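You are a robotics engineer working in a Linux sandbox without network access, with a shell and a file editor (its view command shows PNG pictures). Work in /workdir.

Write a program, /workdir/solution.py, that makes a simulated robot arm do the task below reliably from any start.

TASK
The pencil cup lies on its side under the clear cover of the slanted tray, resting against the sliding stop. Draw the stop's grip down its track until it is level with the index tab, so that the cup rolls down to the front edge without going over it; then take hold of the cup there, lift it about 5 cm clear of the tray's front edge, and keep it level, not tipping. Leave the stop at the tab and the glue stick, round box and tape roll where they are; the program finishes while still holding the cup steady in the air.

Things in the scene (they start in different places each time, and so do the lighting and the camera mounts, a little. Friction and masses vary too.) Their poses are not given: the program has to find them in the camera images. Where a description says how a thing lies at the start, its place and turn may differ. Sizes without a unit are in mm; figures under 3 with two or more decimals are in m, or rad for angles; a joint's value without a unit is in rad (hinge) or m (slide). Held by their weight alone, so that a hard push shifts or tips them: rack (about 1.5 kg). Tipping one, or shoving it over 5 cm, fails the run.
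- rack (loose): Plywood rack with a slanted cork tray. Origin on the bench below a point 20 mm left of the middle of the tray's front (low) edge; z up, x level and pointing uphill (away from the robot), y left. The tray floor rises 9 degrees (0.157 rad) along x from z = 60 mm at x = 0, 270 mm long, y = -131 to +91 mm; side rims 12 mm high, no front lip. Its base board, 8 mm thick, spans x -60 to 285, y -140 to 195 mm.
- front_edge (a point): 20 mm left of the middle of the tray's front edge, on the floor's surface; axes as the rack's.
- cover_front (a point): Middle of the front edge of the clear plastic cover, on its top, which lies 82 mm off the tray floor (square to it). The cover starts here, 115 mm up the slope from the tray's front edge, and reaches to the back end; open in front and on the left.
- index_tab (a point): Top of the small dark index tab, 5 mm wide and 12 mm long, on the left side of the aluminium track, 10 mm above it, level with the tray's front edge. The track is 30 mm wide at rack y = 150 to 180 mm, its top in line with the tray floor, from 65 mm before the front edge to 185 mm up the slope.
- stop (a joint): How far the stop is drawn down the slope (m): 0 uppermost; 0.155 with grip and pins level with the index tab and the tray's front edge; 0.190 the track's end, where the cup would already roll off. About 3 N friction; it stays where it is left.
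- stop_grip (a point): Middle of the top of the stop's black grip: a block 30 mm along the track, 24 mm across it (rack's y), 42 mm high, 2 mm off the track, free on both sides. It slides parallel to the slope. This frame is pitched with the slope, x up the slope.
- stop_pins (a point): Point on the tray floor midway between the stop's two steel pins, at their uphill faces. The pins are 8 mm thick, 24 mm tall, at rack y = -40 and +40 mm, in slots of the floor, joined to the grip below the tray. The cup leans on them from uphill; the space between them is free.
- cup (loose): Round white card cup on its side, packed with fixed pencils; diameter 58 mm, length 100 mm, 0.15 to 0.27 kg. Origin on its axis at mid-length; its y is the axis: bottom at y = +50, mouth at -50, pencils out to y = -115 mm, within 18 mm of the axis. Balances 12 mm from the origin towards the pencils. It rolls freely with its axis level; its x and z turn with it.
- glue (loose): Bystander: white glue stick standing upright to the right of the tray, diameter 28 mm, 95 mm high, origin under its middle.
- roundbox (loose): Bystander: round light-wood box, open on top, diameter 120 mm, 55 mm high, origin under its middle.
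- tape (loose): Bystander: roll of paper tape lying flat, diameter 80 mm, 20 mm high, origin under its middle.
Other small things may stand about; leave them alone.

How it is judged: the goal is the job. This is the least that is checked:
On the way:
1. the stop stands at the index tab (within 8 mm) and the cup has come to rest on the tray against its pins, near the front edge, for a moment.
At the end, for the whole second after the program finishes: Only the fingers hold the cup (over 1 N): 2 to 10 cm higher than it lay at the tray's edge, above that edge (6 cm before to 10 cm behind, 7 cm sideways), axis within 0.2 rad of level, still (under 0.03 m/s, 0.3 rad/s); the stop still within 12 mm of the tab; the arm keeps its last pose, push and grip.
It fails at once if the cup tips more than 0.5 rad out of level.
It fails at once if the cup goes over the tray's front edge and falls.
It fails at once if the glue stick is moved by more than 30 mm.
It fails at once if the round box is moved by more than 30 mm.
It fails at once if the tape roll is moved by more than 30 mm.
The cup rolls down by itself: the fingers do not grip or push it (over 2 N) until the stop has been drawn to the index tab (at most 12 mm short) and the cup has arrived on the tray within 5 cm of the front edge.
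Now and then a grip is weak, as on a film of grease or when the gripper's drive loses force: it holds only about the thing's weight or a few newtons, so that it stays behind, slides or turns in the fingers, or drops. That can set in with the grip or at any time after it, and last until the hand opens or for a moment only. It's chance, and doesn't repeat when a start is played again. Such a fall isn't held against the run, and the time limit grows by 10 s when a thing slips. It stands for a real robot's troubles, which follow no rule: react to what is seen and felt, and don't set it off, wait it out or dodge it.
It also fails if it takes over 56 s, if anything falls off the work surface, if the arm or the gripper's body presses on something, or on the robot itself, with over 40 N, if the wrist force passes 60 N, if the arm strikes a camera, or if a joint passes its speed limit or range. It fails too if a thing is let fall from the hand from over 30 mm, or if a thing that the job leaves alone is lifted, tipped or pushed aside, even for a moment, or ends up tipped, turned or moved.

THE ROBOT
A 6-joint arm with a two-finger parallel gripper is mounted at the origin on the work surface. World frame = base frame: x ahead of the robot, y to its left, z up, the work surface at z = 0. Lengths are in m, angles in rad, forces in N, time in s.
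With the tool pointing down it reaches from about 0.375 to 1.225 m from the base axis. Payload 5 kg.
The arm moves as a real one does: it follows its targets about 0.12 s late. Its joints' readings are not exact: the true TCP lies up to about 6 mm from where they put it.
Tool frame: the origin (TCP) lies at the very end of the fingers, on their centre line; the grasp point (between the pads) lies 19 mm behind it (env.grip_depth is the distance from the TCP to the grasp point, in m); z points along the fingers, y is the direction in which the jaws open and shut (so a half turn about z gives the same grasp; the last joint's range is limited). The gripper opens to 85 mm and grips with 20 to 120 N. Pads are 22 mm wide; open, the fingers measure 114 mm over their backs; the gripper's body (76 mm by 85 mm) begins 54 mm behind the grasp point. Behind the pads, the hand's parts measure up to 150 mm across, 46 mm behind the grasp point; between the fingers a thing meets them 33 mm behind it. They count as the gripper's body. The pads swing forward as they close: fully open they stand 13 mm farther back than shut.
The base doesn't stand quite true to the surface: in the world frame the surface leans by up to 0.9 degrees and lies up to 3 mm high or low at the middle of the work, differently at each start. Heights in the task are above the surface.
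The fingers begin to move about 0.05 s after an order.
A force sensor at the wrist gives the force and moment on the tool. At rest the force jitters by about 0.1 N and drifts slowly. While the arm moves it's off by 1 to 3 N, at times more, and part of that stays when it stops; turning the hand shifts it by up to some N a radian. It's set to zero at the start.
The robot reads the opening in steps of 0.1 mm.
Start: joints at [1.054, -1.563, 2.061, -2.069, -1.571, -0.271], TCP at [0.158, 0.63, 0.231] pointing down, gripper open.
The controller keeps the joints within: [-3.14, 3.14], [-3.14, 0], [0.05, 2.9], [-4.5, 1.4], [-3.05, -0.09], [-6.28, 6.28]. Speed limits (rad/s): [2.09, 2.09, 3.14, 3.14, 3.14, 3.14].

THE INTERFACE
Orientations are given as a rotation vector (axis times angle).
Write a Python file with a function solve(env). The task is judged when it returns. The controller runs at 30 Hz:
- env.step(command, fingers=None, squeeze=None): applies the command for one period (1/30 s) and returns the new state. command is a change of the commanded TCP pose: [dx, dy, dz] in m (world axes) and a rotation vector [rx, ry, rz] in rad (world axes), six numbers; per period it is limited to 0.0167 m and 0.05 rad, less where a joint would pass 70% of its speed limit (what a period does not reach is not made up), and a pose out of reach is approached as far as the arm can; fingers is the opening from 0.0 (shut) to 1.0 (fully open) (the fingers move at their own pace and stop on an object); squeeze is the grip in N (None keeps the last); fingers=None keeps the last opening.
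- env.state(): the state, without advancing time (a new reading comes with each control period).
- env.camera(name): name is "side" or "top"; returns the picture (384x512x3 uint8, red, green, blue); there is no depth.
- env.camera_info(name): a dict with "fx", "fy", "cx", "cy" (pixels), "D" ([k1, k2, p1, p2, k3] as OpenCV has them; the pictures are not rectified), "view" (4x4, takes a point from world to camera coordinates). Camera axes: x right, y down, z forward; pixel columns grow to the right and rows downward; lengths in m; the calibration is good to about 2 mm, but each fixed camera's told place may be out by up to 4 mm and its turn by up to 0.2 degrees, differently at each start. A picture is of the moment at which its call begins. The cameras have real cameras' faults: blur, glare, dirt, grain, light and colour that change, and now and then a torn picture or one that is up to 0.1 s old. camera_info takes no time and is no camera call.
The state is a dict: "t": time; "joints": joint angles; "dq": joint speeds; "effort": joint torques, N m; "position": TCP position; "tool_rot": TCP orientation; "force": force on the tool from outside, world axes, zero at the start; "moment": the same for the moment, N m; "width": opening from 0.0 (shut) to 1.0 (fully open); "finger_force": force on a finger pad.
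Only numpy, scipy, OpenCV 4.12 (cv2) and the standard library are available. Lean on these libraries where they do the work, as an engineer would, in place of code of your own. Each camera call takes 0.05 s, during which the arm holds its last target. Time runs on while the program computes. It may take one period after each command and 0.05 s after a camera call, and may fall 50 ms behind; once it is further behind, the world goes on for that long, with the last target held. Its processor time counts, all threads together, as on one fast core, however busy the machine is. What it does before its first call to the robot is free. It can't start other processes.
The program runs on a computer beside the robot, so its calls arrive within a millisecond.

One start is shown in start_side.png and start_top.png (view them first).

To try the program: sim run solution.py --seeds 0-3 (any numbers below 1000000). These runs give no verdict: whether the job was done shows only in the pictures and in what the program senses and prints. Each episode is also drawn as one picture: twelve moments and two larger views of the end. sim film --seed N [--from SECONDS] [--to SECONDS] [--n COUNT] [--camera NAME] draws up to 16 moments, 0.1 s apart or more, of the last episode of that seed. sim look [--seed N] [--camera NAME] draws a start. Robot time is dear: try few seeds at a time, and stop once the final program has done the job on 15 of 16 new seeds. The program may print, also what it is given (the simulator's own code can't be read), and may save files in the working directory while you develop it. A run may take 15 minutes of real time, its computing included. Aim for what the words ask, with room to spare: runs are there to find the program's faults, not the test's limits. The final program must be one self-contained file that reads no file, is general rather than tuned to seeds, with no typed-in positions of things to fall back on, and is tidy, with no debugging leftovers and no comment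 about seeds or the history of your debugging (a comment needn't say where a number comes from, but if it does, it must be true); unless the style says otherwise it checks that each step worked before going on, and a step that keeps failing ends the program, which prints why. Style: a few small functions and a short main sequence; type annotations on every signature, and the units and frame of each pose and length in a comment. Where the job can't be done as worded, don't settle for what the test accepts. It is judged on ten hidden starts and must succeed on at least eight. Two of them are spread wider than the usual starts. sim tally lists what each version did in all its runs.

View /workdir/start_side.png

View /workdir/start_top.png

```bash
cd /workdir; ls -la; sim --help; sim run --help; sim look --help; sim film --help; python3 -c "import cv2,scipy,numpy;print(cv2.__version__,scipy.__version__)"; nproc
```

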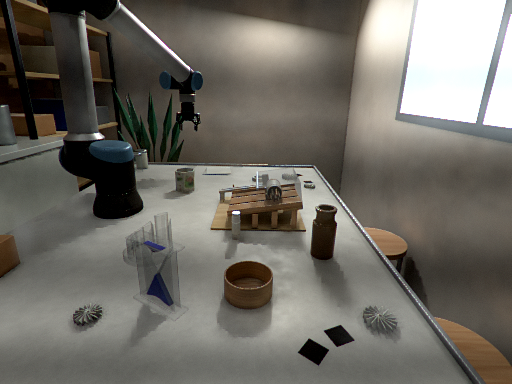

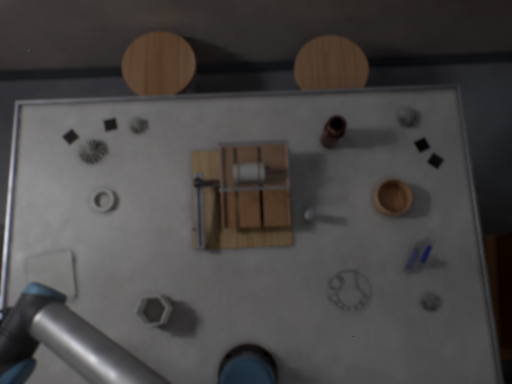

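```text
total 448
drwxr-xr-x  3 agent agent   4096 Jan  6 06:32 .
drwxr-xr-x 23 root  root    4096 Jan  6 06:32 ..
drwxr-xr-x  2 agent agent   4096 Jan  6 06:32 pics
-rw-r--r--  1 agent agent 282478 Jan  1  1970 start_side.png
-rw-r--r--  1 agent agent 162932 Jan  1  1970 start_top.png
usage: sim [-h] {run,look,film,tally} ...

positional arguments:
  {run,look,film,tally}

options:
  -h, --help            show this help message and exit
usage: sim run [-h] [--seeds SEEDS] [--film] program

positional arguments:
  program

options:
  -h, --help     show this help message and exit
  --seeds SEEDS
  --film
usage: sim look [-h] [--seed SEED] [--camera CAMERA]

options:
  -h, --help       show this help message and exit
  --seed SEED
  --camera CAMERA
usage: sim film [-h] [--seed SEED] [--from START] [--to STOP] [--n N]
                [--camera CAMERA]

options:
  -h, --help       show this help message and exit
  --seed SEED
  --from START
  --to STOP
  --n N
  --camera CAMERA
4.12.0 1.16.1
4
```

```bash
cd /workdir; python3 -c "
import cv2,numpy as np
a=cv2.imread('start_top.png')[125:265,175:315];b=cv2.imread('start_side.png')[140:260,195:335]
cv2.imwrite('/tmp/z.png',np.hstack([cv2.resize(a,(840,840),interpolation=cv2.INTER_CUBIC),cv2.resize(b,(980,840),interpolation=cv2.INTER_CUBIC)]))"
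sim look --seed 1; sim look --seed 2 --camera top; ls pics; sim tally
```

View /tmp/z.png

```text
picture: /workdir/pics/look_1.png
picture: /workdir/pics/look_2.png
look_1.png
look_2.png
no runs yet
```

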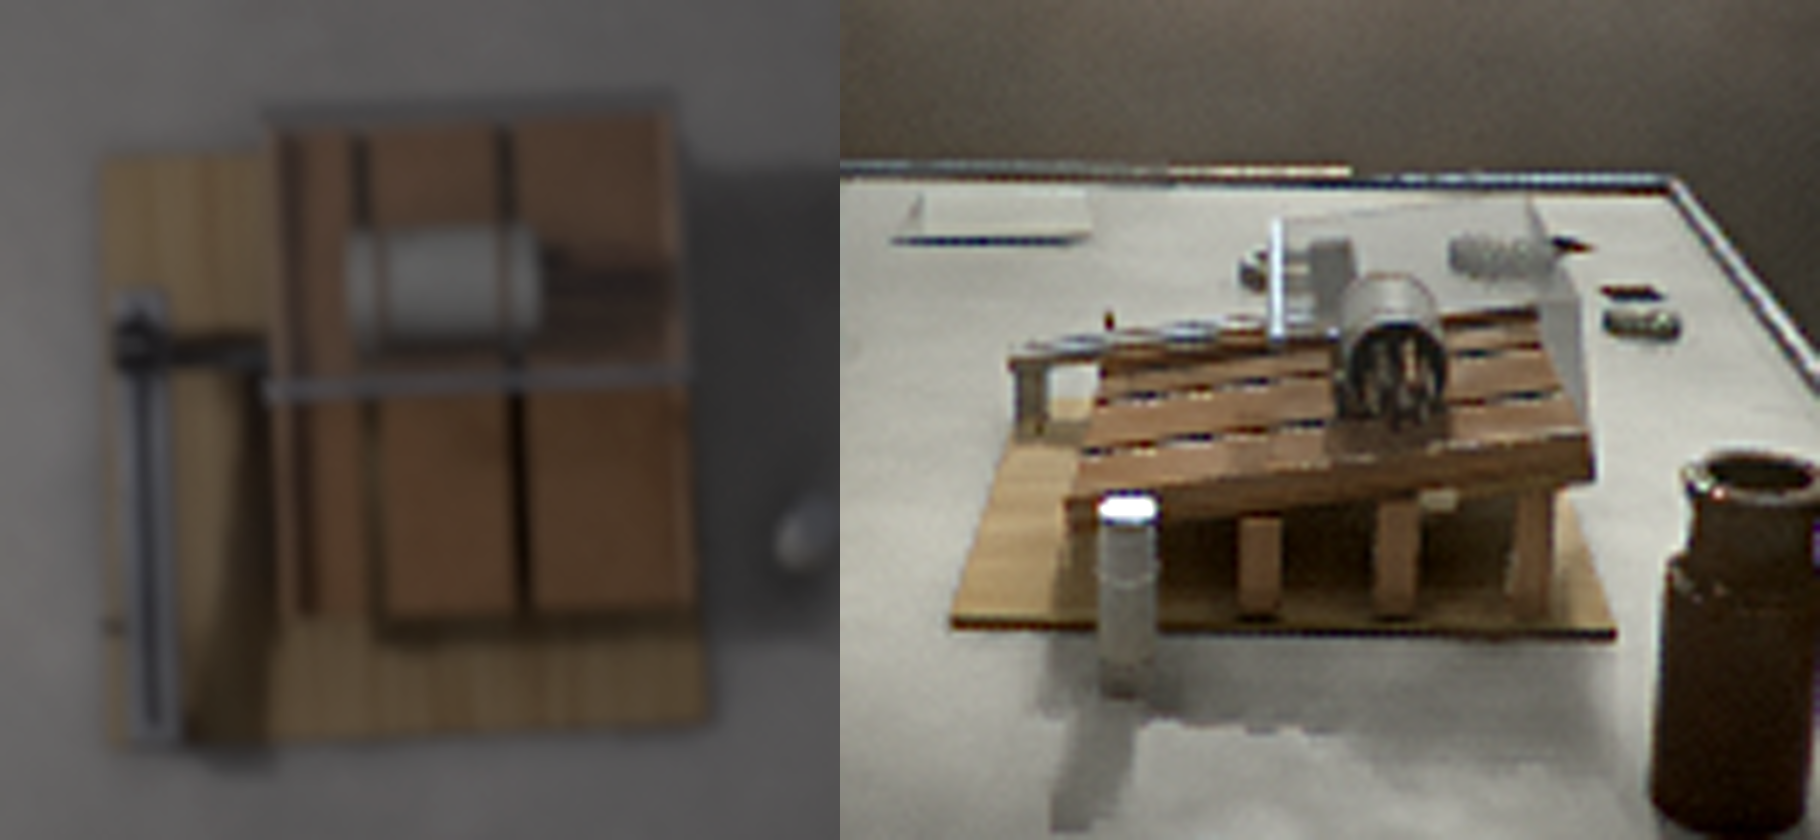

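```bash
cd /workdir; mkdir -p data; cat > collect.py <<'E'
import numpy as np, pickle, glob
def solve(env):
    d={'state':env.state(),'gd':env.grip_depth}
    for n in ('top','side'):
        d[n]=[env.camera(n) for _ in range(3)]
        d[n+'_info']=env.camera_info(n)
    k=len(glob.glob('data/s*.pkl'))
    pickle.dump(d,open('data/s%03d_%d.pkl'%(k,int(abs(d['top_info']['view'][0][3])*1e6)),'wb'))
    if k==0: print({a:b for a,b in d.items() if a not in('top','side')})
E
time sim run collect.py --seeds 0-15; ls data pics
```

View /workdir/pics/look_1.png

```text
seed 0: ran (1.6 s)
  peaks (forces smoothed over 0.04 s; joint_speed as a share of its limit): {'wrist_N': 0.04, 'joint_speed': 0.0}
seed 1: ran (1.6 s)
  peaks (forces smoothed over 0.04 s; joint_speed as a share of its limit): {'wrist_N': 0.04, 'joint_speed': 0.0}
seed 2: ran (1.6 s)
  peaks (forces smoothed over 0.04 s; joint_speed as a share of its limit): {'wrist_N': 0.02, 'joint_speed': 0.0}
  printed:
    {'state': {'t': 0.0, 'joints': array([ 1.05403914, -1.56328717,  2.06122115, -2.06879438, -1.57082061,
           -0.2709668 ]), 'dq': array([-0.00111823, -0.00127168,  0.00189538,  0.00132158,  0.00190719,
           -0.00224036]), 'effort': array([ 2.19333495e-01, -4.31847113e+01, -4.10495200e+01, -4.09265406e+00,
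           -7.09695214e-03, -8.94892653e-03]), 'position': array([0.15815088, 0.63047264, 0.23132429]), 'tool_rot': array([-2.47700331e+00, -1.93236807e+00, -1.07577079e-04]), 'force': array([0., 0., 0.]), 'moment': array([-0.00015725,  0.00148813,  0.00112219]), 'finger_force': 0.0, 'width': 0.9994145199063231}, 'gd': 0.0187, 'top_info': {'fx': 488.384, 'fy': 488.15999999999997, 'cx': 255.15866666666668, 'cy': 190.46533333333335, 'D': array([0., 0., 0., 0., 0.]), 'view': array([[-0.06960283, -0.99754915, -0.00715056, -0.00393991],
           [-0.97137807,  0.06940518, -0.22717297,  0.57321754],
           [ 0.22711249, -0.00886598, -0.97382817,  1.57999242],
           [ 0.        ,  0.        ,  0.        ,  1.        ]])}, 'side_info': {'fx': 293.384, 'fy': 293.432, 'cx': 256.524, 'cy': 185.292, 'D': array([-3.283e-02,  3.659e-02, -2.300e-04,  3.000e-05, -1.260e-02]), 'view': array([[ 0.99965754, -0.02249698,  0.01336759, -0.57345982],
           [ 0.00534798, -0.32441114, -0.94590106,  0.0888315 ],
           [ 0.02561651,  0.94564861, -0.32417973,  1.20064999],
           [ 0.        ,  0.        ,  0.        ,  1.        ]])}}
seed 3: ran (1.6 s)
  peaks (forces smoothed over 0.04 s; joint_speed as a share of its limit): {'wrist_N': 0.03, 'joint_speed': 0.0}
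seed 4: ran (1.6 s)
  peaks (forces smoothed over 0.04 s; joint_speed as a share of its limit): {'wrist_N': 0.03, 'joint_speed': 0.0}
seed 5: ran (1.6 s)
  peaks (forces smoothed over 0.04 s; joint_speed as a share of its limit): {'wrist_N': 0.04, 'joint_speed': 0.0}
seed 6: ran (1.6 s)
  peaks (forces smoothed over 0.04 s; joint_speed as a share of its limit): {'wrist_N': 0.03, 'joint_speed': 0.0}
seed 7: ran (1.6 s)
  peaks (forces smoothed over 0.04 s; joint_speed as a share of its limit): {'wrist_N': 0.04, 'joint_speed': 0.0}
seed 8: ran (1.6 s)
  peaks (forces smoothed over 0.04 s; joint_speed as a share of its limit): {'wrist_N': 0.02, 'joint_speed': 0.0}
seed 9: ran (1.6 s)
  peaks (forces smoothed over 0.04 s; joint_speed as a share of its limit): {'wrist_N': 0.02, 'joint_speed': 0.0}
seed 10: ran (1.6 s)
  peaks (forces smoothed over 0.04 s; joint_speed as a share of its limit): {'wrist_N': 0.03, 'joint_speed': 0.0}
seed 11: ran (1.6 s)
  peaks (forces smoothed over 0.04 s; joint_speed as a share of its limit): {'wrist_N': 0.04, 'joint_speed': 0.0}
seed 12: ran (1.6 s)
  peaks (forces smoothed over 0.04 s; joint_speed as a share of its limit): {'wrist_N': 0.02, 'joint_speed': 0.0}
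seed 13: ran (1.6 s)
  peaks (forces smoothed over 0.04 s; joint_speed as a share of its limit): {'wrist_N': 0.03, 'joint_speed': 0.0}
seed 14: ran (1.6 s)
  peaks (forces smoothed over 0.04 s; joint_speed as a share of its limit): {'wrist_N': 0.05, 'joint_speed': 0.0}
seed 15: ran (1.6 s)
  peaks (forces smoothed over 0.04 s; joint_speed as a share of its limit): {'wrist_N': 0.02, 'joint_speed': 0.0}
16 run
data:
s000_3939.pkl
s001_10882.pkl
s002_55359.pkl
s003_31971.pkl
s004_58612.pkl
s005_53766.pkl
s006_3102.pkl
s007_64436.pkl
s008_17300.pkl
s009_13703.pkl
s010_58168.pkl
s011_42982.pkl
s012_9181.pkl
s013_25585.pkl
s014_38215.pkl
s015_33561.pkl

pics:
look_1.png
look_2.png

real	0m39.205s
user	0m0.041s
sys	0m0.002s
```

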